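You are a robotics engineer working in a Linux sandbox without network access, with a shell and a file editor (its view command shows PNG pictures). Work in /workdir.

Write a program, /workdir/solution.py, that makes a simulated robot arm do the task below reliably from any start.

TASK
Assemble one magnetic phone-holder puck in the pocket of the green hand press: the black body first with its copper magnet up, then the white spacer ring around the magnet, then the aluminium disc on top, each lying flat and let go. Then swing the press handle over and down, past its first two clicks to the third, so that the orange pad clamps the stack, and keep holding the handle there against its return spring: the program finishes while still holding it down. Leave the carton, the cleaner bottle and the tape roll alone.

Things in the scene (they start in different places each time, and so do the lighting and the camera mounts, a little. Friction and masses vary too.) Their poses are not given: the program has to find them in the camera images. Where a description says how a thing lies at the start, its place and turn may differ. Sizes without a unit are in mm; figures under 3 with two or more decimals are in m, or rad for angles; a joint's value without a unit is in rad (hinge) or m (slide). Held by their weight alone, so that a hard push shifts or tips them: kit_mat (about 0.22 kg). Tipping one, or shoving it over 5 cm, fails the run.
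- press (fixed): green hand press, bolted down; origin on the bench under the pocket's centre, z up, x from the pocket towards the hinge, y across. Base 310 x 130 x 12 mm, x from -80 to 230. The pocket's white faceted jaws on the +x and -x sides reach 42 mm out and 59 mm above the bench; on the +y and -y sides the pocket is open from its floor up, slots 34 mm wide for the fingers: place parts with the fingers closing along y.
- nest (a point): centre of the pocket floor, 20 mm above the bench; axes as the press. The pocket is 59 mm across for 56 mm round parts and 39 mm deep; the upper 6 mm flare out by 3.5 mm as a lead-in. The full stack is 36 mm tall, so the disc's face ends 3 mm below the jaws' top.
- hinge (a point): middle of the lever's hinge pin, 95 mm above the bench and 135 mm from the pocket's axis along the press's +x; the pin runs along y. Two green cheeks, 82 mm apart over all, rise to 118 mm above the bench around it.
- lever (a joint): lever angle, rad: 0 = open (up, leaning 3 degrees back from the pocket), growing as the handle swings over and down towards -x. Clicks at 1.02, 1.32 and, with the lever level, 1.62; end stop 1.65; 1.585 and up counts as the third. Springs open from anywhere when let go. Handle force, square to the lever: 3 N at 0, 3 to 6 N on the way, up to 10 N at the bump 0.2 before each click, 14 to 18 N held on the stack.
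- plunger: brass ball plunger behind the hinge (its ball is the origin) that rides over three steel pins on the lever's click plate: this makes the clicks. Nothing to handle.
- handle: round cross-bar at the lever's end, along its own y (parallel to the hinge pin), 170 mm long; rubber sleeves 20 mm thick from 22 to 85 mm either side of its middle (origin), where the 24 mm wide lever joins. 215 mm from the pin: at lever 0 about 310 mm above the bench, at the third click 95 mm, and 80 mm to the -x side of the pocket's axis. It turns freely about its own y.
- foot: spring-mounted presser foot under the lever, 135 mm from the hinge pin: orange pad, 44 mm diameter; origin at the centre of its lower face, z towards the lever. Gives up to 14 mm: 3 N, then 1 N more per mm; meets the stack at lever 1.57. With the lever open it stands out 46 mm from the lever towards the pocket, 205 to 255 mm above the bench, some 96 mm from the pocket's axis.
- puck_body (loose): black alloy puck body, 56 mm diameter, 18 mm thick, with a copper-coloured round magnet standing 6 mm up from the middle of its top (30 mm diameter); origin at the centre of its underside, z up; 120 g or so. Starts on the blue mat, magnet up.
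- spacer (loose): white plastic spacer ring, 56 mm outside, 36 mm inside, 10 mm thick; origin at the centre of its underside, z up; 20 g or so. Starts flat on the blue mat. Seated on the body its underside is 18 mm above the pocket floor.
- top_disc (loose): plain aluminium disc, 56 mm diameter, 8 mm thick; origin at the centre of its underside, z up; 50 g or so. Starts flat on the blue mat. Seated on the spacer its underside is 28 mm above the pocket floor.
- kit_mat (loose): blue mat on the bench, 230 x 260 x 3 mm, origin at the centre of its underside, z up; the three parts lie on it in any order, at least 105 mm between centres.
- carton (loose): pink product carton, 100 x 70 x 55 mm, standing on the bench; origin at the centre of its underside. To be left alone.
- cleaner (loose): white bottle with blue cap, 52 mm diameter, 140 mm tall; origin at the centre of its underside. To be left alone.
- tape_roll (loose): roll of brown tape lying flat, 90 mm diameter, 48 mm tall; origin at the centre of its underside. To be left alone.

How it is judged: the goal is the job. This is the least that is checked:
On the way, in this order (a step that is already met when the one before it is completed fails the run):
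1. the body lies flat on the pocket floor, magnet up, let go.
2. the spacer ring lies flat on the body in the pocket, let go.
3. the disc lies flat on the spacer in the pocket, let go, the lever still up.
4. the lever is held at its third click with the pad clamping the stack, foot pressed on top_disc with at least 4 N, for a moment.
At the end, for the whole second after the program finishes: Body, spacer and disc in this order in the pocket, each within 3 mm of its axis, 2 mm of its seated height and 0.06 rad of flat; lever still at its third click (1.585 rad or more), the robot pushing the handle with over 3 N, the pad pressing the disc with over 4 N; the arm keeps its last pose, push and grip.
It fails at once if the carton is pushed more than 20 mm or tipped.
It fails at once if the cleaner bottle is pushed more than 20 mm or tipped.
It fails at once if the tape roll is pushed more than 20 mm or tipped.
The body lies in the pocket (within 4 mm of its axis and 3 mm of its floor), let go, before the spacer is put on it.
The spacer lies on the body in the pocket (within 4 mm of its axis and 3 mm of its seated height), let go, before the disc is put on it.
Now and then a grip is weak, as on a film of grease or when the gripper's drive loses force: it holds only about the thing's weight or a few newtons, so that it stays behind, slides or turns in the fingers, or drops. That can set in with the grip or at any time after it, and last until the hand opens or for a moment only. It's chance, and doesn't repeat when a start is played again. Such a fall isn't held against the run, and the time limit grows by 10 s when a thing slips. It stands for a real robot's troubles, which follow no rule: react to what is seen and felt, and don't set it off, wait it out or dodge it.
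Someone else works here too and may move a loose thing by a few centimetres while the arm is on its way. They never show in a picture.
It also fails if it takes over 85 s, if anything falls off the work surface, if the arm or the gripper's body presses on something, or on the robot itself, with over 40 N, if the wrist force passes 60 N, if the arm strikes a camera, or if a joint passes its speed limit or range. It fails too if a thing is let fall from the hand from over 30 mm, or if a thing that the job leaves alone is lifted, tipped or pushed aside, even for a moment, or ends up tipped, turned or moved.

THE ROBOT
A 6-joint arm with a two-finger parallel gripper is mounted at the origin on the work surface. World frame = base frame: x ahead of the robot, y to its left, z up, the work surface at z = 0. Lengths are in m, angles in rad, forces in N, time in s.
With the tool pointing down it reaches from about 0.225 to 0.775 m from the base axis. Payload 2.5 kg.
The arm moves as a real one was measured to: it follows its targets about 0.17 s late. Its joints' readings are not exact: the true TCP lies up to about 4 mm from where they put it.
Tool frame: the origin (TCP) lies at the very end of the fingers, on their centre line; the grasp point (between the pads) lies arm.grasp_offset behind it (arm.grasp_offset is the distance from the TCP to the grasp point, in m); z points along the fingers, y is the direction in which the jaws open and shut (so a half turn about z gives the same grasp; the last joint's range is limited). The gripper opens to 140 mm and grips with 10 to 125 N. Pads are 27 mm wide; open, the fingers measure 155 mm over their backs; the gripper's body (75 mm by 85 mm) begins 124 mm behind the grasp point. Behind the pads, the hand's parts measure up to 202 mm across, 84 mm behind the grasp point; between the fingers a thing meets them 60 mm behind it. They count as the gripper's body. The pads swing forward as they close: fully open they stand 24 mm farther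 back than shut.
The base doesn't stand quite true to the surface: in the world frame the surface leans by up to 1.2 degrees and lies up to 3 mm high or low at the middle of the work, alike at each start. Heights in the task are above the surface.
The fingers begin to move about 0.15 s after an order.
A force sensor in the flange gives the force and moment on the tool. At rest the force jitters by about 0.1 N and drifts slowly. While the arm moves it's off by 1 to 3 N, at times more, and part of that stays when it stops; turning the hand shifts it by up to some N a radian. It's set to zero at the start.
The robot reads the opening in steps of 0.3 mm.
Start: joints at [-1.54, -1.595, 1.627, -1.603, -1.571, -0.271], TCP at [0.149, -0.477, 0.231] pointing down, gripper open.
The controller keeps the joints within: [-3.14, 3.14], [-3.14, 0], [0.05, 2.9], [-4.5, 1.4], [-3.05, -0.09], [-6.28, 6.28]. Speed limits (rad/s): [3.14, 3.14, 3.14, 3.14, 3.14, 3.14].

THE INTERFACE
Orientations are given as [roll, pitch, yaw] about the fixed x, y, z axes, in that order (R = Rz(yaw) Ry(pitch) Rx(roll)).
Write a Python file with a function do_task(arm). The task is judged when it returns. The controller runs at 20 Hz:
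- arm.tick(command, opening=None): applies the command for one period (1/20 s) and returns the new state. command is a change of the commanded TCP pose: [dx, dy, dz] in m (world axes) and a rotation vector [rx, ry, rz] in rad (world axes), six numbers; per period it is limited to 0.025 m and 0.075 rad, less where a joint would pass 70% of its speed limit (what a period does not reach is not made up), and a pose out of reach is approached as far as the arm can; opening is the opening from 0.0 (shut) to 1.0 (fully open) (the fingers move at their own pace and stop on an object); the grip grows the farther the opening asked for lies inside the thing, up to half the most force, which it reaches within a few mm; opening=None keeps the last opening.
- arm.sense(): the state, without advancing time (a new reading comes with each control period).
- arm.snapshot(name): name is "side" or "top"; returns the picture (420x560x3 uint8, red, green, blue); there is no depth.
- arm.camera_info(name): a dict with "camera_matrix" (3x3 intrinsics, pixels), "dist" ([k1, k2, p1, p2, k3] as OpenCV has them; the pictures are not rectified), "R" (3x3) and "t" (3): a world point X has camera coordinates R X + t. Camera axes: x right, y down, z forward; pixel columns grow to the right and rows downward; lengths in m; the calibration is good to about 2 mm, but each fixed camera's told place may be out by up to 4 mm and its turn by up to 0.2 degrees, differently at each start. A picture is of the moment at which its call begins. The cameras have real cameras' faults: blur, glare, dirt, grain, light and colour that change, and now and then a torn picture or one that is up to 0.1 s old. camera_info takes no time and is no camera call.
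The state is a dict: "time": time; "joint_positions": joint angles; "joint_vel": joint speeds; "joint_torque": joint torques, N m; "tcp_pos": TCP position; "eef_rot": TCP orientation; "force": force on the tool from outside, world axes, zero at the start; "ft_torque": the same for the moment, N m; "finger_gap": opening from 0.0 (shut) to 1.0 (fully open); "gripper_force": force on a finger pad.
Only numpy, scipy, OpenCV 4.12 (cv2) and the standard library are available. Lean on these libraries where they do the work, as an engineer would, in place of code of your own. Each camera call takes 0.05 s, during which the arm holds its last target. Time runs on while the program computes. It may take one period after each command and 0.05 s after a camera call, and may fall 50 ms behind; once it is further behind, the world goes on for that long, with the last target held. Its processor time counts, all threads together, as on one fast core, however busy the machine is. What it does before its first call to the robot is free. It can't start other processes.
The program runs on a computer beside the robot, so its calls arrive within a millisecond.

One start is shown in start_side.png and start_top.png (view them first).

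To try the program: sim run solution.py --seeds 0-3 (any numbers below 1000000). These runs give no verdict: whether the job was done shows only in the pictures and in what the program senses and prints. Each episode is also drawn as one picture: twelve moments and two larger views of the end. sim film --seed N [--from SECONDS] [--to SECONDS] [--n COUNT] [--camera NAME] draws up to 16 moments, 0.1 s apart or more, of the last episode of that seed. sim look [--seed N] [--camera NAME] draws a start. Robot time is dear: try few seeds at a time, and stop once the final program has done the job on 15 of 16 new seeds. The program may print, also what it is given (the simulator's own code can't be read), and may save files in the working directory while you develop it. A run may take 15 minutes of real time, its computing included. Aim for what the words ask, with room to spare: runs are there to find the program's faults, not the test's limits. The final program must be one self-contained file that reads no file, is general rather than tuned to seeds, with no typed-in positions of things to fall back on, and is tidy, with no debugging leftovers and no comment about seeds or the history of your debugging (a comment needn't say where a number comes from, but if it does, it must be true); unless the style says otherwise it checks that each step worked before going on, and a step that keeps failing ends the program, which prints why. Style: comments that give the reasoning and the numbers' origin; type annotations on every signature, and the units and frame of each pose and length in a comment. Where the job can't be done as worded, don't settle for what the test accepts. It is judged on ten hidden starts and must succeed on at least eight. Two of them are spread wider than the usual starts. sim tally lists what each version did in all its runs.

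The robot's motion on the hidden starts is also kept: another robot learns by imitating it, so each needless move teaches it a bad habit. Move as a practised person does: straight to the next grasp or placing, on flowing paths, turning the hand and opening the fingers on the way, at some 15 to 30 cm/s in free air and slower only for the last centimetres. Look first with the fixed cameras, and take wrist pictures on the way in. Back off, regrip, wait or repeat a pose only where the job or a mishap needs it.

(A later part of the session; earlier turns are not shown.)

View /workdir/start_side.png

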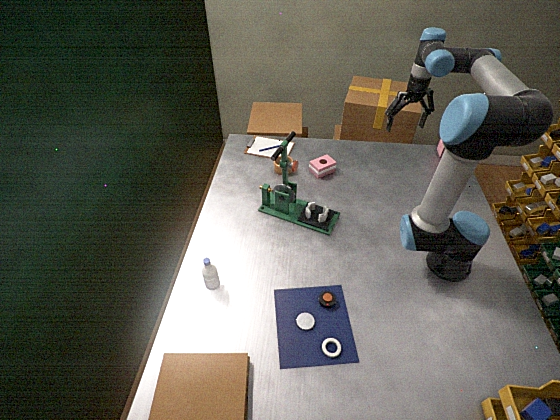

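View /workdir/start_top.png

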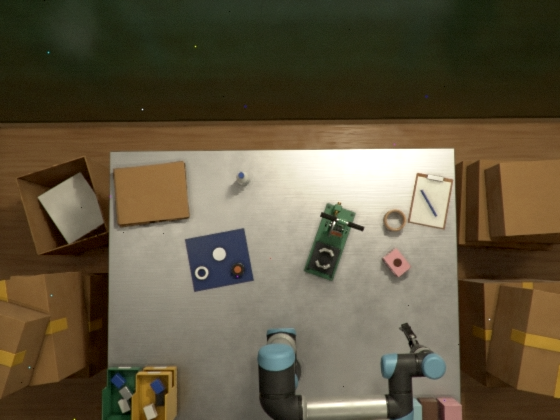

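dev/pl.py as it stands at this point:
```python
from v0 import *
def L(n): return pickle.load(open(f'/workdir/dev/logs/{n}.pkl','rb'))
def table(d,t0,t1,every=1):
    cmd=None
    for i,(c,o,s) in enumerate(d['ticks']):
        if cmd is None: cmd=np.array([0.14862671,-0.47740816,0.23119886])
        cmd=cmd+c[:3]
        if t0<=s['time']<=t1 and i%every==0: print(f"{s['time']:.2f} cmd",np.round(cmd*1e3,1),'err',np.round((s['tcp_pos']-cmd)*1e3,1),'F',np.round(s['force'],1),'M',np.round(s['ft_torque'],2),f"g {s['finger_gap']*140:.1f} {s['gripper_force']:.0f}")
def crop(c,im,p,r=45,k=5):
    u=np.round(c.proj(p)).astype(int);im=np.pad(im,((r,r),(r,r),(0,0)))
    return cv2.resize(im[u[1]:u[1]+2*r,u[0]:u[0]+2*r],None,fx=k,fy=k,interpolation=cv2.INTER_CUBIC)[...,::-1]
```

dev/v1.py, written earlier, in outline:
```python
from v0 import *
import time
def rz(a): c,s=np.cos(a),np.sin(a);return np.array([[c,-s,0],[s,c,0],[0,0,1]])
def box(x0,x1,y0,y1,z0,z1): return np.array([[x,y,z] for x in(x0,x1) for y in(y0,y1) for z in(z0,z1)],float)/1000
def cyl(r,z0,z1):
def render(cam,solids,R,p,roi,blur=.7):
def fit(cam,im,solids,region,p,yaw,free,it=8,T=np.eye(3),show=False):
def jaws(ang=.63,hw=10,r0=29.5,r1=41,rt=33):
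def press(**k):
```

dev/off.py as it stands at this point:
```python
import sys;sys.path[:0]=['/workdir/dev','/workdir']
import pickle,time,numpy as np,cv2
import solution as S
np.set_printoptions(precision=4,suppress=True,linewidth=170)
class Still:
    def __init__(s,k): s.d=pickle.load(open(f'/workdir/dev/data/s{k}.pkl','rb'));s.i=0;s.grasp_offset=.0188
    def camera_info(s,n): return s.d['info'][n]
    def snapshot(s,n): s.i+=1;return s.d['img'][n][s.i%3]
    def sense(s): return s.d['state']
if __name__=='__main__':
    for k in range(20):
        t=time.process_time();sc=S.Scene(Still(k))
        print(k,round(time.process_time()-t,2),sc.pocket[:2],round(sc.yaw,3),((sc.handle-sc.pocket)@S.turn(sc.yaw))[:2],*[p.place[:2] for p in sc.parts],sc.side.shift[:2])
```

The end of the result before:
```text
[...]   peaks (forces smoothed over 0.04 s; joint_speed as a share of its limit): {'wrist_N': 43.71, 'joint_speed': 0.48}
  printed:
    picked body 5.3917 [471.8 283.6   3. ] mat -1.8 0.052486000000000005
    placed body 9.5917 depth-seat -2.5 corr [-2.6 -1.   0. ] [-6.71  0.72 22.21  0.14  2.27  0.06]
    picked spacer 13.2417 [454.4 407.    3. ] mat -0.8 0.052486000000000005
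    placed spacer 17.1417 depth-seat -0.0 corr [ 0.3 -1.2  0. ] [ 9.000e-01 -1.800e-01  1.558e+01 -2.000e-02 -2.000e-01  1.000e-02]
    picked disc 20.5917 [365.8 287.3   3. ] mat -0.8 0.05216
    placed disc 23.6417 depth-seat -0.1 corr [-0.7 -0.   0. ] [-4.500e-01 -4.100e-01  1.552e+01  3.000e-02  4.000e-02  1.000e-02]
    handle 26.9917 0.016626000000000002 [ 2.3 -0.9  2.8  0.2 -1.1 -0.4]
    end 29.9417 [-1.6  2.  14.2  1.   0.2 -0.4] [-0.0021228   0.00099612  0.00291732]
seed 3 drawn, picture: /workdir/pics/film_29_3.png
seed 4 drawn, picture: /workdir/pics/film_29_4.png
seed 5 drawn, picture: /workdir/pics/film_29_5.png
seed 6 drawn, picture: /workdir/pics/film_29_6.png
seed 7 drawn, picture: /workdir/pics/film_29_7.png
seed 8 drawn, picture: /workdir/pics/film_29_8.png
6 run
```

```bash
cd /workdir; cat > dev/ins.py <<'E'
import sys;sys.path.insert(0,'/workdir/dev')
from pl import *
from v1 import rz
def ins(name,t0,t1,every=1):
    d=L(name);cmd=np.array([0.14862671,-0.47740816,0.23119886]);first=None;print(name)
    for i,(c,o,s) in enumerate(d['ticks']):
        cmd=cmd+c[:3]
        if t0<=s['time']<=t1:
            if first is None: first=s;c0=cmd*[1,1,0];R=rz(s['eef_rot'][2])
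            if i%every==0:print(f"{s['time']:.2f} cmd",np.round((cmd-c0)@R*1e3,1),'tcp',np.round((s['tcp_pos']-c0)@R*1e3,1),'F',np.round((s['force']-first['force'])@R,1),'M',np.round((s['ft_torque']-first['ft_torque'])@R,2),f"g {s['finger_gap']*140:.1f} {s['gripper_force']:.0f}")
if __name__=='__main__': ins(sys.argv[1],*map(float,sys.argv[2:4]),*map(int,sys.argv[4:]))
E
python3 dev/ins.py a3 7.9 10.3; python3 dev/ins.py a3 17 17.8; python3 dev/ins.py a6 8.0 10 2;python3 dev/ins.py a8 7.8 9.7 2
```

```text
a3
7.90 cmd [ 0.   0.  53.9] tcp [-0.1  0.  56.6] F [0. 0. 0.] M [0. 0. 0.] g 52.2 63
7.95 cmd [ 0.  0. 53.] tcp [-0.2  0.1 55.7] F [-1.6  2.5  3. ] M [ 0.69  0.54 -0.01] g 52.2 63
8.00 cmd [-0.1  0.1 55. ] tcp [-0.1  0.4 54.9] F [-2.9  5.3  6.9] M [ 1.55  0.98 -0.02] g 52.2 63
8.05 cmd [-0.2  0.4 54.2] tcp [-0.2  0.6 54.6] F [-1.4  5.4  4.7] M [1.68 0.63 0.01] g 52.2 63
8.10 cmd [-0.4  0.6 53.9] tcp [-0.2  0.8 54.5] F [-0.9  5.4  3.9] M [1.65 0.51 0.02] g 52.2 63
8.15 cmd [-0.4  0.9 53.8] tcp [-0.2  0.8 54.4] F [-1.4  4.8  5.8] M [ 1.46  0.63 -0.  ] g 52.2 63
8.20 cmd [-0.5  1.1 53.7] tcp [-0.2  0.9 54.3] F [-1.2  4.2  5.9] M [ 1.25  0.53 -0.01] g 52.2 63
8.25 cmd [-0.6  1.3 53.6] tcp [-0.3  1.1 54.1] F [-0.5  4.   4.8] M [ 1.1   0.28 -0.01] g 52.2 63
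8.30 cmd [-0.7  1.5 53.4] tcp [-0.3  1.2 54. ] F [0.  3.3 4.6] M [0.95 0.07 0.  ] g 52.2 63
8.35 cmd [-0.7  1.7 53.3] tcp [-0.4  1.4 53.9] F [1.  3.  3.7] M [ 0.85 -0.09  0.  ] g 52.2 63
8.40 cmd [-0.7  1.8 53.2] tcp [-0.4  1.5 53.8] F [0.6 2.2 5. ] M [ 0.65 -0.03  0.  ] g 52.2 63
8.45 cmd [-0.7  1.9 53.1] tcp [-0.4  1.6 53.7] F [0.4 1.9 5. ] M [ 0.49  0.02 -0.01] g 52.2 63
8.50 cmd [-0.7  1.9 53. ] tcp [-0.4  1.7 53.6] F [0.6 1.2 4.8] M [ 0.32 -0.08  0.  ] g 52.2 63
8.55 cmd [-0.7  2.  52.9] tcp [-0.4  1.8 53.5] F [0.4 0.6 5.8] M [ 0.16  0.06 -0.01] g 52.2 63
8.60 cmd [-0.7  2.  52.8] tcp [-0.4  1.8 53.4] F [-0.   0.8  6.8] M [ 0.04  0.16 -0.01] g 52.2 63
8.65 cmd [-0.8  2.  52.7] tcp [-0.5  2.  53.2] F [ 2.7  1.9 -0.2] M [ 0.52 -0.71  0.  ] g 52.2 63
8.70 cmd [-0.7  2.1 51.8] tcp [-0.6  2.2 53. ] F [ 2.2  1.8 -0.4] M [ 0.56 -0.64 -0.01] g 52.2 63
8.75 cmd [-0.6  2.2 50.9] tcp [-0.6  2.2 52.8] F [ 2.3  1.8 -0.4] M [ 0.5  -0.61 -0.01] g 52.2 63
8.80 cmd [-0.5  2.3 50. ] tcp [-0.5  2.2 52.3] F [ 1.8  1.8 -0.2] M [ 0.44 -0.58 -0.01] g 52.2 63
8.85 cmd [-0.5  2.3 49.1] tcp [-0.5  2.3 51.6] F [ 1.9  1.1 -0.5] M [ 0.36 -0.51  0.  ] g 52.2 63
8.90 cmd [-0.4  2.4 48.2] tcp [-0.5  2.3 50.9] F [ 1.8  0.9 -0.9] M [ 0.27 -0.41  0.  ] g 52.2 63
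8.95 cmd [-0.4  2.4 47.3] tcp [-0.5  2.4 50. ] F [ 1.2  0.8 -0.4] M [ 0.17 -0.31 -0.  ] g 52.2 63
9.00 cmd [-0.4  2.5 45.3] tcp [-0.5  2.4 49.2] F [ 1.9  0.5 -0.9] M [ 0.08 -0.21 -0.  ] g 52.2 63
9.05 cmd [-0.4  2.5 43.3] tcp [-0.5  2.4 48.1] F [ 0.5  0.9 -1.2] M [-0.03 -0.1  -0.01] g 52.2 63
9.10 cmd [-0.4  2.5 41.3] tcp [-0.5  2.4 46.7] F [ 1.2  0.7 -0.8] M [-0.06 -0.08 -0.01] g 52.2 63
9.15 cmd [-0.4  2.5 39.3] tcp [-0.5  2.5 45.1] F [ 1.1 -0.1 -0.7] M [-0.06 -0.07 -0.  ] g 52.2 63
9.20 cmd [-0.4  2.5 37.3] tcp [-0.5  2.5 43.3] F [ 0.6 -0.  -1.1] M [-0.07 -0.07 -0.01] g 52.2 63
9.25 cmd [-0.4  2.5 35.3] tcp [-0.5  2.5 41.4] F [ 0.1  0.  -0.4] M [-0.07 -0.07 -0.01] g 52.2 63
9.30 cmd [-0.4  2.5 33.3] tcp [-0.5  2.5 39.4] F [ 0.3 -0.2 -0.1] M [-0.06 -0.06 -0.  ] g 52.2 63
9.35 cmd [-0.4  2.5 31.3] tcp [-0.5  2.5 37.5] F [-0.1  0.  -0.8] M [-0.06 -0.06 -0.01] g 52.2 63
9.40 cmd [-0.4  2.5 29.3] tcp [-0.5  2.5 35.5] F [ 0.3 -0.2 -0.6] M [-0.04 -0.04 -0.01] g 52.2 63
9.45 cmd [-0.4  2.5 28.4] tcp [-0.5  2.5 33.5] F [ 0.3 -0.4 -0.3] M [-0.   -0.   -0.02] g 52.2 63
9.50 cmd [-0.4  2.5 27.5] tcp [-0.5  2.5 31.7] F [ 1.3 -0.5 -0.2] M [-0.07 -0.08 -0.  ] g 52.2 63
9.55 cmd [-0.4  2.5 26.6] tcp [-0.5  2.5 30.2] F [ 0.6 -0.3 -0.5] M [-0.07 -0.07 -0.  ] g 52.2 63
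9.60 cmd [-0.4  2.5 25.7] tcp [-0.5  2.5 28.9] F [ 0.4 -0.2 -0.5] M [-0.07 -0.07 -0.01] g 52.2 63
9.65 cmd [-0.4  2.5 24.8] tcp [-0.5  2.5 27.8] F [ 0.6 -0.2 -1.2] M [-0.07 -0.06 -0.  ] g 52.2 63
9.70 cmd [-0.4  2.5 23.9] tcp [-0.5  2.5 26.8] F [ 0.2 -0.3 -0.8] M [-0.07 -0.07  0.  ] g 52.2 63
9.75 cmd [-0.4  2.5 23. ] tcp [-0.5  2.5 25.8] F [ 1.2  0.3 -0.3] M [-0.07 -0.07 -0.01] g 52.2 63
9.80 cmd [-0.4  2.5 22.1] tcp [-0.5  2.5 24.9] F [ 0.5  0.1 -0.7] M [-0.06 -0.06 -0.01] g 52.2 63
9.85 cmd [-0.4  2.5 21.2] tcp [-0.5  2.5 24. ] F [ 0.8  0.1 -0.7] M [-0.05 -0.05 -0.  ] g 52.2 63
9.90 cmd [-0.4  2.5 20.3] tcp [-0.5  2.5 23.1] F [ 0.7 -0.1 -0.3] M [-0.04 -0.05 -0.01] g 52.2 63
9.95 cmd [-0.4  2.5 19.4] tcp [-0.5  2.5 22.2] F [ 0.8 -0.  -0.4] M [-0.04 -0.04 -0.  ] g 52.2 63
10.00 cmd [-0.4  2.5 18.5] tcp [-0.5  2.5 21.3] F [ 0.4  0.1 -1.1] M [-0.03 -0.03 -0.  ] g 52.2 63
10.05 cmd [-0.4  2.5 17.6] tcp [-0.4  2.5 20.6] F [-12.9   3.   31.9] M [ 0.83  4.4  -0.04] g 52.2 65
10.10 cmd [-1.1  2.6 19.9] tcp [-0.2  2.4 20.5] F [-23.    4.8  54.6] M [ 1.48  7.93 -0.08] g 52.2 67
10.15 cmd [-2.4  2.9 19.8] tcp [-0.3  2.5 20.5] F [-19.2   3.5  45.2] M [ 1.2   6.55 -0.09] g 52.2 66
10.20 cmd [-3.5  3.1 19.8] tcp [-0.4  2.5 20.6] F [-8.1  1.3 27.6] M [ 0.56  2.8  -0.08] g 52.2 65
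10.25 cmd [-3.9  3.2 20.6] tcp [-0.7  2.6 20.7] F [ 3.  -0.1 11.8] M [ 0.05 -0.82 -0.01] g 52.2 64
10.30 cmd [-3.9  3.2 20.6] tcp [-1.3  2.7 20.7] F [ 2.8 -1.   8.8] M [-0.09 -0.79 -0.01] g 52.2 64
a3
17.00 cmd [ 0.   0.  59.8] tcp [-0.1  0.1 64.3] F [0. 0. 0.] M [0. 0. 0.] g 50.9 62
17.05 cmd [ 0.   0.  58.9] tcp [-0.   0.  62.7] F [-0.1  0.4  0.4] M [ 0.01 -0.    0.  ] g 50.9 62
17.10 cmd [ 0.  0. 58.] tcp [-0.   0.  61.3] F [0.1 0.2 0.2] M [ 0.01 -0.    0.01] g 50.9 62
17.15 cmd [ 0.   0.  57.1] tcp [-0.   0.  60.2] F [ 0.3  0.2 -0.1] M [ 0. -0.  0.] g 50.9 62
17.20 cmd [ 0.   0.  56.2] tcp [ 0.  -0.  59.3] F [-0.6  1.   5.6] M [ 0.12  0.4  -0.  ] g 50.9 63
17.25 cmd [-0.   0.  58.6] tcp [ 0.2 -0.  58.5] F [-1.4  0.7 10.1] M [ 0.27  0.82 -0.01] g 50.9 63
17.30 cmd [-0.1  0.  57.8] tcp [ 0.6 -0.  58.2] F [4.4 0.4 1.6] M [ 0.14 -1.31  0.01] g 50.9 63
17.35 cmd [ 0.   0.1 56.9] tcp [ 0.6  0.  58.2] F [4.6 0.5 1.7] M [ 0.16 -1.43 -0.01] g 50.9 63
17.40 cmd [ 0.3  0.1 56. ] tcp [ 0.7  0.  58.1] F [3.4 0.4 2.7] M [ 0.17 -1.23 -0.  ] g 50.9 63
17.45 cmd [ 0.4  0.1 57.4] tcp [ 0.8  0.  57.8] F [4.3 0.6 3.8] M [ 0.21 -1.32  0.  ] g 50.9 63
17.50 cmd [ 0.6  0.1 57.1] tcp [ 0.9  0.1 57.6] F [3.9 0.6 3.8] M [ 0.21 -1.27 -0.  ] g 50.9 63
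17.55 cmd [ 0.8  0.2 56.9] tcp [ 1.   0.1 57.5] F [3.4 0.3 3.2] M [ 0.17 -1.1   0.  ] g 50.9 63
17.60 cmd [ 0.9  0.2 56.8] tcp [ 1.1  0.1 57.5] F [3.2 0.7 3.2] M [ 0.14 -0.97  0.01] g 50.9 63
17.65 cmd [ 1.1  0.2 56.8] tcp [ 1.2  0.1 57.4] F [3.2 0.4 2.8] M [ 0.12 -0.89  0.01] g 50.9 63
a6
8.06 cmd [ 0.  0. 57.] tcp [-0.1  0.  59.7] F [-0.1  0.1 -0.3] M [ 0.    0.01 -0.01] g 52.2 63
8.16 cmd [ 0.   0.  55.2] tcp [-0.1  0.  57.9] F [-0.6  0.1  0.6] M [-0.01  0.01 -0.  ] g 52.2 63
8.26 cmd [ 0.   0.  53.4] tcp [-0.1  0.  56.1] F [ 0.4  0.2 -0.6] M [ 0.01 -0.01 -0.  ] g 52.2 63
8.36 cmd [ 0.   0.  51.6] tcp [-0.1  0.  54.3] F [-0.4 -0.1  0.2] M [ 0.01  0.   -0.01] g 52.2 63
8.46 cmd [ 0.   0.  49.8] tcp [-0.1  0.  52.5] F [-0.4  0.   0.4] M [ 0.    0.01 -0.01] g 52.2 63
8.56 cmd [ 0.  0. 48.] tcp [-0.1  0.  50.7] F [-0.1  0.7  0.4] M [-0.    0.   -0.01] g 52.2 63
8.66 cmd [ 0.   0.  46.2] tcp [-0.1  0.  48.9] F [-0.3  0.1  0.4] M [ 0.01  0.01 -0.02] g 52.2 63
8.76 cmd [ 0.   0.  42.2] tcp [-0.1  0.  47. ] F [-0.2 -0.1  0.9] M [ 0.01 -0.   -0.01] g 52.2 63
8.86 cmd [ 0.   0.  38.2] tcp [-0.1  0.  44. ] F [-0.5 -0.4  0.6] M [-0.05  0.03 -0.01] g 52.2 63
8.96 cmd [ 0.   0.  34.2] tcp [-0.1 -0.  40.3] F [-0.6  0.   0.4] M [-0.08  0.08 -0.03] g 52.2 63
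9.06 cmd [ 0.   0.  30.2] tcp [-0.1 -0.  36.4] F [-0.3 -0.5  1. ] M [-0.16  0.13 -0.02] g 52.2 63
9.16 cmd [-0.  -0.  28.4] tcp [-0.1 -0.1 32.6] F [-0.6 -0.7  0.8] M [-0.19  0.16 -0.02] g 52.2 63
9.26 cmd [-0.  -0.  26.6] tcp [-0.2 -0.1 29.8] F [-0.7 -1.1  0.5] M [-0.24  0.19 -0.02] g 52.2 63
9.36 cmd [-0.  -0.  24.8] tcp [-0.2 -0.1 27.7] F [-0.2 -1.2  0.7] M [-0.29  0.24 -0.02] g 52.2 63
9.46 cmd [-0.1 -0.1 23. ] tcp [-0.2 -0.1 25.8] F [-0.9 -1.2  1.1] M [-0.3   0.23 -0.02] g 52.2 63
9.56 cmd [-0.1 -0.1 21.2] tcp [-0.2 -0.1 24. ] F [-0.5 -1.2  1.2] M [-0.27  0.21 -0.02] g 52.2 63
9.66 cmd [-0.1 -0.1 19.4] tcp [-0.2 -0.2 22.2] F [-0.3 -0.4  0.6] M [-0.21  0.17 -0.03] g 52.2 63
9.76 cmd [-0.1 -0.1 17.6] tcp [-0.1 -0.2 20.5] F [-9.3  1.5 25.1] M [ 0.41  3.06 -0.1 ] g 52.2 66
9.86 cmd [-1.6  0.1 19.7] tcp [ 0.  -0.3 20.4] F [-15.2   2.8  36.1] M [ 0.95  5.12 -0.26] g 52.2 69
9.96 cmd [-2.8  0.3 20.5] tcp [-0.2 -0.2 20.6] F [ 0.4 -0.7 12.8] M [-0.04 -0.24 -0.13] g 52.2 65
a8
7.89 cmd [ 0.   0.  51.6] tcp [-0.1 -0.  54.4] F [ 1.1 -0.9  0.2] M [-0.14 -0.12 -0.  ] g 52.2 63
7.99 cmd [ 0.  -0.  49.8] tcp [ 0.3 -0.2 52.9] F [ 1.4 -1.4  6.8] M [-0.36 -0.02  0.02] g 52.2 64
8.09 cmd [ 0.2 -0.1 51.3] tcp [ 0.3 -0.4 51.5] F [ 3.3 -3.1 -0.2] M [-0.79 -0.84  0.  ] g 52.2 63
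8.19 cmd [ 0.4 -0.3 49.5] tcp [ 0.4 -0.4 51.3] F [ 2.  -3.2  0.8] M [-0.63 -0.55  0.02] g 52.2 63
8.29 cmd [ 0.5 -0.5 47.7] tcp [ 0.5 -0.5 50.2] F [ 1.7 -2.   0.5] M [-0.42 -0.37  0.01] g 52.2 63
8.39 cmd [ 0.5 -0.5 44.8] tcp [ 0.5 -0.5 48.6] F [ 1.2 -1.3  0.1] M [-0.22 -0.19  0.  ] g 52.2 63
8.49 cmd [ 0.5 -0.5 40.8] tcp [ 0.5 -0.5 46.2] F [ 0.4 -0.  -0.3] M [-0.14  0.02 -0.01] g 52.2 63
8.59 cmd [ 0.5 -0.5 36.8] tcp [ 0.5 -0.5 42.7] F [ 0.3 -0.7 -0.2] M [-0.11  0.07  0.01] g 52.2 63
8.69 cmd [ 0.5 -0.5 32.8] tcp [ 0.4 -0.5 38.9] F [ 0.8 -0.7 -0.1] M [-0.12  0.11 -0.01] g 52.2 63
8.79 cmd [ 0.5 -0.5 28.8] tcp [ 0.4 -0.6 34.9] F [-0.1 -0.4  0.1] M [-0.16  0.16  0.  ] g 52.2 63
8.89 cmd [ 0.5 -0.5 27. ] tcp [ 0.4 -0.6 31.1] F [ 0.7 -0.2 -0.7] M [-0.13  0.13 -0.02] g 52.2 63
8.99 cmd [ 0.5 -0.5 25.2] tcp [ 0.4 -0.6 28.3] F [ 0.7 -0.6 -0.1] M [-0.17  0.17 -0.01] g 52.2 63
9.09 cmd [ 0.5 -0.5 23.4] tcp [ 0.4 -0.6 26.2] F [ 0.2 -1.2  0.7] M [-0.22  0.22 -0.01] g 52.2 63
9.19 cmd [ 0.5 -0.5 21.6] tcp [ 0.4 -0.6 24.3] F [ 0.  -0.8 -0.8] M [-0.24  0.24 -0.  ] g 52.2 63
9.29 cmd [ 0.5 -0.5 19.8] tcp [ 0.4 -0.6 22.5] F [ 0.1 -0.8  0.1] M [-0.23  0.23 -0.  ] g 52.2 63
9.39 cmd [ 0.5 -0.6 18. ] tcp [ 0.3 -0.6 20.7] F [ 0.3 -0.9  0.1] M [-0.22  0.21 -0.  ] g 52.2 63
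9.49 cmd [-0.2 -0.7 19.5] tcp [ 0.6 -0.7 20.1] F [-20.9  -2.8  46.2] M [-0.91  7.06  0.04] g 52.2 67
9.59 cmd [-2.3 -0.9 19.5] tcp [ 0.5 -0.7 20.3] F [-6.  -1.4 21.7] M [-0.45  2.22  0.05] g 52.2 65
9.69 cmd [-2.6 -1.  20.3] tcp [-0.3 -0.8 20.4] F [ 4.5 -1.2  5.4] M [-0.36 -1.34 -0.04] g 52.2 64
```

```bash
cd /workdir; cat > dev/capcal.py <<'E'
import sys;sys.path.insert(0,'/workdir/dev')
from off import *
from pl import L
import io,contextlib
class Replay:
    def __init__(s,d): s.d=d;s.i=0;s.grasp_offset=.0188
    def camera_info(s,n): return s.d['info'][n]
    def snapshot(s,n): s.i+=1;assert s.d['pics'][s.i-1][0]==n;return s.d['pics'][s.i-1][2]
    def sense(s): return s.d['pics'][0][1]
def chroma(p): return (100*p/(p.sum(2,keepdims=True)+20)).astype(np.float32)
def pie(first,r,z0,z1,n=8):
    out=[]
    for k in range(n):
        a=np.linspace(k,k+1,5)*2*np.pi/n
        out.append((first+k,np.array([[0,0,z] for z in(z0,z1)]+[[r*np.cos(t),r*np.sin(t),z] for t in a for z in(z0,z1)])/1e3))
    return out
if __name__=='__main__':
  V={'now':(lambda p:p,S.CAP),
   'chroma':(chroma,S.backdrop(2,0)+[(1,S.drum(38,-10,5))]),
   'pie':(lambda p:p,S.backdrop(2,0)+pie(10,38,-10,5)+[(1,S.drum(29,8,8))]),
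   'diff':(lambda p:(p[...,2:]-p[...,:1]),S.backdrop(2,0)+[(1,S.drum(38,-10,5))]),
   'cn':(lambda p:chroma(p)[...,2:]-chroma(p)[...,:1],[(1,S.drum(38,-10,5))])}
  A=[];touch=[]
  for k in (0,1,3,4,5,6,7,8):
    d=L(f'a{k}')
    with contextlib.redirect_stdout(io.StringIO()): sc=S.Scene(Replay(d))
    R=S.turn(sc.yaw);T=d['ticks']
    i=[j for j in range(1,len(T)) if T[j][1]>.6 and T[j-1][1]<.4][0];rel=T[i+5][2];t=rel['time']
    tops=[(s,im.astype(np.float32)) for n,s,im in d['pics'] if n=='top']
    after=[im for s,im in tops if s['time']>t][:3];before=[(s,im) for s,im in tops if t-3.5<s['time']<t]
    b=sc.parts[0];m=[(1,S.drum(15,24,24))]
    seen=np.mean([sc.top.fit(im,m,S.drum(24,24,24),S.level(sc.pocket,.02))[0] for im in after],0)
    truth=((rel['tcp_pos']-seen)@R)[:2]*1e3;row=[]
    for nm,(f,mod) in V.items():
        o=np.mean([(s['tcp_pos']+.377*S.UP-sc.top.fit(f(im),mod,S.drum(48,0,0),s['tcp_pos']+.377*S.UP-sc.offset)[0]) for s,im in before],0)
        row.append((o@R)[:2]*1e3-truth)
    A.append(row)
    print(k,'part-jaws',(((seen-sc.pocket)@R)[:2]*1e3).round(1),'handle',(((sc.handle-sc.pocket)@R)[:2]*1e3).round(1),'truth',truth.round(1),*[f'{n}{r.round(1)}' for n,r in zip(V,row)])
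  print(np.mean(A,0).round(2).T,np.std(A,0).round(2).T,sep='\n')
E
python3 dev/capcal.py
```

```text
0 part-jaws [-0.5 -1.2] handle [151.8  -1.5] truth [ 2.8 -4. ] now[-0.2 -1.6] chroma[-2.5  0.4] pie[-2.1 -0.2] diff[-2.6 -0.2] cn[-4.6  0.8]
1 part-jaws [ 0.3 -0.6] handle [152.   -3.5] truth [10.3 -5.7] now[ 0.9 -0.6] chroma[-0.4  0.4] pie[-2.3  0.7] diff[-0.9  0.1] cn[-2.9  1.3]
numpy/_core/fromnumeric.py:3860: RuntimeWarning: Mean of empty slice.
  return _methods._mean(a, axis=axis, dtype=dtype,
numpy/_core/_methods.py:144: RuntimeWarning: invalid value encountered in scalar divide
  ret = ret.dtype.type(ret / rcount)
Traceback (most recent call last):
  File "/workdir/dev/capcal.py", line 36, in <module>
    row.append((o@R)[:2]*1e3-truth)
                ~^~
ValueError: matmul: Input operand 0 does not have enough dimensions (has 0, gufunc core with signature (n?,k),(k,m?)->(n?,m?) requires 1)
```

```bash
cd /workdir; sed -i "s/if t-3.5<s\['time'\]<t\]/if 1<s['time']<t and S.across(s['tcp_pos']-rel['tcp_pos'])<.03]/" dev/capcal.py; python3 dev/capcal.py
```

```text
0 part-jaws [-0.5 -1.2] handle [151.8  -1.5] truth [ 2.8 -4. ] now[-0.2 -1.6] chroma[-2.5  0.4] pie[-2.1 -0.2] diff[-2.6 -0.2] cn[-4.6  0.8]
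1 part-jaws [ 0.3 -0.6] handle [152.   -3.5] truth [10.3 -5.7] now[ 0.9 -0.6] chroma[-0.4  0.4] pie[-2.3  0.7] diff[-0.9  0.1] cn[-2.9  1.3]
3 part-jaws [-2.  -1.3] handle [147.9  -3.9] truth [-5.   3.8] now[ 1.7 -4.5] chroma[ 4.  -0.3] pie[ 1.5 -1.5] diff[ 2.7 -1.4] cn[3.7 0.1]
4 part-jaws [0.2 2.3] handle [150.9   1.7] truth [ 4.  -2.1] now[2.2 3.1] chroma[ 0.9 -0.2] pie[5.5 2.4] diff[0.7 1.2] cn[-0.2  0.3]
5 part-jaws [-0.3 -0.9] handle [151.4  -2.4] truth [6.1 0.1] now[-1.1 -2.3] chroma[-2.7 -0.1] pie[-3.2  3.1] diff[-2.4 -1. ] cn[-4.1 -0.4]
6 part-jaws [-0.2  1. ] handle [150.6   1.6] truth [2.9 3.2] now[2.5 0.7] chroma[-0.5 -2.6] pie[3.9 3.8] diff[-0.6 -1.1] cn[-2.  -2.2]
7 part-jaws [-1.  -2.2] handle [146.8  -4.1] truth [-5.8 -0.2] now[-0.1 -2.1] chroma[3.2 2.3] pie[0.  1.3] diff[1.8 0.5] cn[3.1 1.6]
8 part-jaws [-0.7  1.4] handle [150.5   2.5] truth [1.2 7.6] now[1.9 2.3] chroma[ 1.7 -1.5] pie[-0.2 -1.8] diff[ 1.1 -0.6] cn[ 0.3 -2.7]
[[ 0.97  0.45  0.38 -0.02 -0.82]
 [-0.62 -0.21  0.99 -0.3  -0.16]]
[[1.24 2.31 2.87 1.79 2.92]
 [2.38 1.35 1.93 0.81 1.47]]
```

```bash
cd /workdir; python3 - <<'E'
s=open('dev/capcal.py').read()
a=s.index("  V={");b=s.index("  A=[]")
s=s[:a]+'''  M=S.backdrop(2,0)+[(1,S.drum(38,-10,5))]
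  d2=lambda p:p[...,1:]-p[...,:1]
  V={'diff':(lambda p:(p[...,2:]-p[...,:1]),M),'d2':(d2,M),'sq':(lambda p:d2(np.sqrt(p+5)*20),M),'sqb':(lambda p:d2(np.sqrt(p+5)*20)[...,1:],M),
   'plain':(d2,[(1,S.drum(38,-10,5))]),'r37':(d2,S.backdrop(2,0)+[(1,S.drum(36.5,-10,5))]),'r39':(d2,S.backdrop(2,0)+[(1,S.drum(39.5,-10,5))])}
'''+s[b:]
s=s.replace("    A.append(row)\n","""    A.append(row)
    f,mod=V['d2'];st=tops[0][0]['tcp_pos']
    print('   ',[ (round(s['tcp_pos'][1],2),((s['tcp_pos']+.377*S.UP-sc.top.fit(f(im),mod,S.drum(48,0,0),s['tcp_pos']+.377*S.UP-sc.offset)[0])[:2]*1e3).round(1)) for s,im in tops[2::3]])
""")
open('dev/capcal.py','w').write(s)
E
python3 dev/capcal.py | sed 's/np.float64//g;s/array//g' | tr -d '()'
python3 - <<'E'
import numpy as np
D=np.array([[539.9,228.2,-2.7],[420.9,379.4,-.7],[438.6,239.9,-1.7],[488.5,218.8,-2.6],[624.1,211.3,-3.8],[592.5,331.7,-2.9],[396.8,262.9,-1.3],[480,378.2,-1.3],[408.6,330.8,-.8],[362.3,250.8,-.9],[502.6,294.6,-2.1],[503.7,202.8,-2.6],[558.2,273.9,-2.8],[550.4,120.9,-3.6],[456,257.3,-1.8],[563.8,274.5,-2.9],[503.3,134.8,-3.1],[507.9,301.2,-1.8],[492.8,434.6,-.9],[421.6,345.7,-.9],[471.8,283.6,-1.8],[454.4,407,-.8],[365.8,287.3,-.8]])
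A=np.c_[np.ones(len(D)),D[:,0]-500,D[:,1]];c=np.linalg.lstsq(A,D[:,2],rcond=None)[0];print(c,(A@c-D[:,2]).std())
for x,y,z in [(426.6,-63,-2.7-.7),(504,-83,-2.6-2.1),(420.7,-108,-1.3-2.6),(457.7,-113.7,-.8-3.3),(463.5,-175,-2.6-1.6),(434,-196,-1.8-2.2),(530,42,-1.8-2.2),(510,21,-1.8-2.5)]: print(round(z-c@[1,x-500,y],1),end=' ')
E
```

```text
    [-0.48, [-1. , -3.2], 0.22, [-3.1, -2.9], -0.07, [-1.9, -3.6], 0.37, [-3.5, -1.6], 0.24, [-2.5, -4.4]]
0 part-jaws [-0.5 -1.2] handle [151.8  -1.5] truth [ 2.8 -4. ] diff[-2.6 -0.2] d2[-2.5 -0.1] sq[-2.8  0.3] sqb[-2.9  0.2] plain[-2.8 -0. ] r37[-1.9 -0.3] r39[-2.8 -0. ]
    [-0.48, [ 8.3, -6.6], 0.21, [ 7.9, -8.3], -0.09, [ 8.6, -7. ], 0.2, [ 8.1, -7.4], 0.32, [ 8.3, -5.7], 0.33, [ 8.1, -6.8]]
1 part-jaws [ 0.3 -0.6] handle [152.   -3.5] truth [10.3 -5.7] diff[-0.9  0.1] d2[-0.7  0.1] sq[-0.7  0.2] sqb[-0.9  0.2] plain[-1.3  0.4] r37[-0.3 -0.2] r39[-1.1  0.3]
    [-0.48, [0.1, 4.2], 0.26, [-1.3,  4. ], -0.11, [-1.5,  3. ], 0.38, [-2.4,  4.4]]
3 part-jaws [-2.  -1.3] handle [147.9  -3.9] truth [-5.   3.8] diff[ 2.7 -1.4] d2[ 2.7 -1.4] sq[ 3.4 -0.9] sqb[ 3.3 -0.8] plain[ 2.8 -1.1] r37[ 2.7 -1.7] r39[ 2.8 -1.2]
    [-0.48, [ 3.6, -4.8], 0.33, [ 0.9, -1.4], -0.12, [ 3.6, -3. ], 0.25, [ 1.8, -2.2], 0.29, [ 1.8, -1.4], 0.29, [ 1.3, -2.3]]
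4 part-jaws [0.2 2.3] handle [150.9   1.7] truth [ 4.  -2.1] diff[0.7 1.2] d2[0.8 1.4] sq[0.8 0.9] sqb[0.7 0.7] plain[0.3 0.9] r37[1.  1.7] r39[0.6 1.2]
    [-0.48, [ 4., -2.], 0.2, [ 1.2, -1.6], -0.18, [ 2.9, -2.2], 0.27, [ 0.7, -0.1], 0.12, [ 1.6, -2. ]]
5 part-jaws [-0.3 -0.9] handle [151.4  -2.4] truth [6.1 0.1] diff[-2.4 -1. ] d2[-2.4 -0.8] sq[-2.3 -0.7] sqb[-2.4 -0.8] plain[-2.9 -0.7] r37[-2.  -0.9] r39[-2.7 -0.8]
    [-0.48, [3.2, 1.1], 0.26, [2.7, 3.3], -0.19, [2.8, 1. ], 0.28, [2.7, 3.5], 0.14, [3.6, 1.4]]
6 part-jaws [-0.2  1. ] handle [150.6   1.6] truth [2.9 3.2] diff[-0.6 -1.1] d2[-0.6 -1. ] sq[-0.9 -1.9] sqb[-0.9 -2. ] plain[-0.8 -2.2] r37[-0.1 -0.4] r39[-0.9 -1.6]
    [-0.48, [-3.7,  1.5], 0.3, [-6.1,  1.8], 0.43, [-4.5,  4.1], 0.44, [-4.9,  4.1], 0.35, [-5.1,  3. ]]
7 part-jaws [-1.  -2.2] handle [146.8  -4.1] truth [-5.8 -0.2] diff[1.8 0.5] d2[1.7 0.4] sq[3.1 1.5] sqb[3.1 1.5] plain[1.8 0.6] r37[1.4 0.1] r39[1.9 0.5]
    [-0.48, [4.2, 4.5], 0.29, [2.9, 6.4], 0.03, [3.9, 6.3], 0.42, [1.8, 7.2], 0.3, [3.1, 6.2]]
8 part-jaws [-0.7  1.4] handle [150.5   2.5] truth [1.2 7.6] diff[ 1.1 -0.6] d2[ 1.2 -0.6] sq[ 1.5 -1.5] sqb[ 1.4 -1.4] plain[ 0.9 -1.1] r37[ 1.4 -0.1] r39[ 1.1 -1. ]
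[[-0.02  0.03  0.27  0.18 -0.26  0.28 -0.14]
 [-0.3  -0.24 -0.24 -0.3  -0.41 -0.22 -0.32]]
[[1.79 1.78 2.16 2.18 1.96 1.55 1.94]
 [0.81 0.85 1.11 1.08 1.   0.92 0.9 ]]
[-3.95263399 -0.01007668  0.00656185] 0.10203371917509928
0.2 -0.2 -0.0 0.2 0.5 0.6 -0.0 -0.4
```

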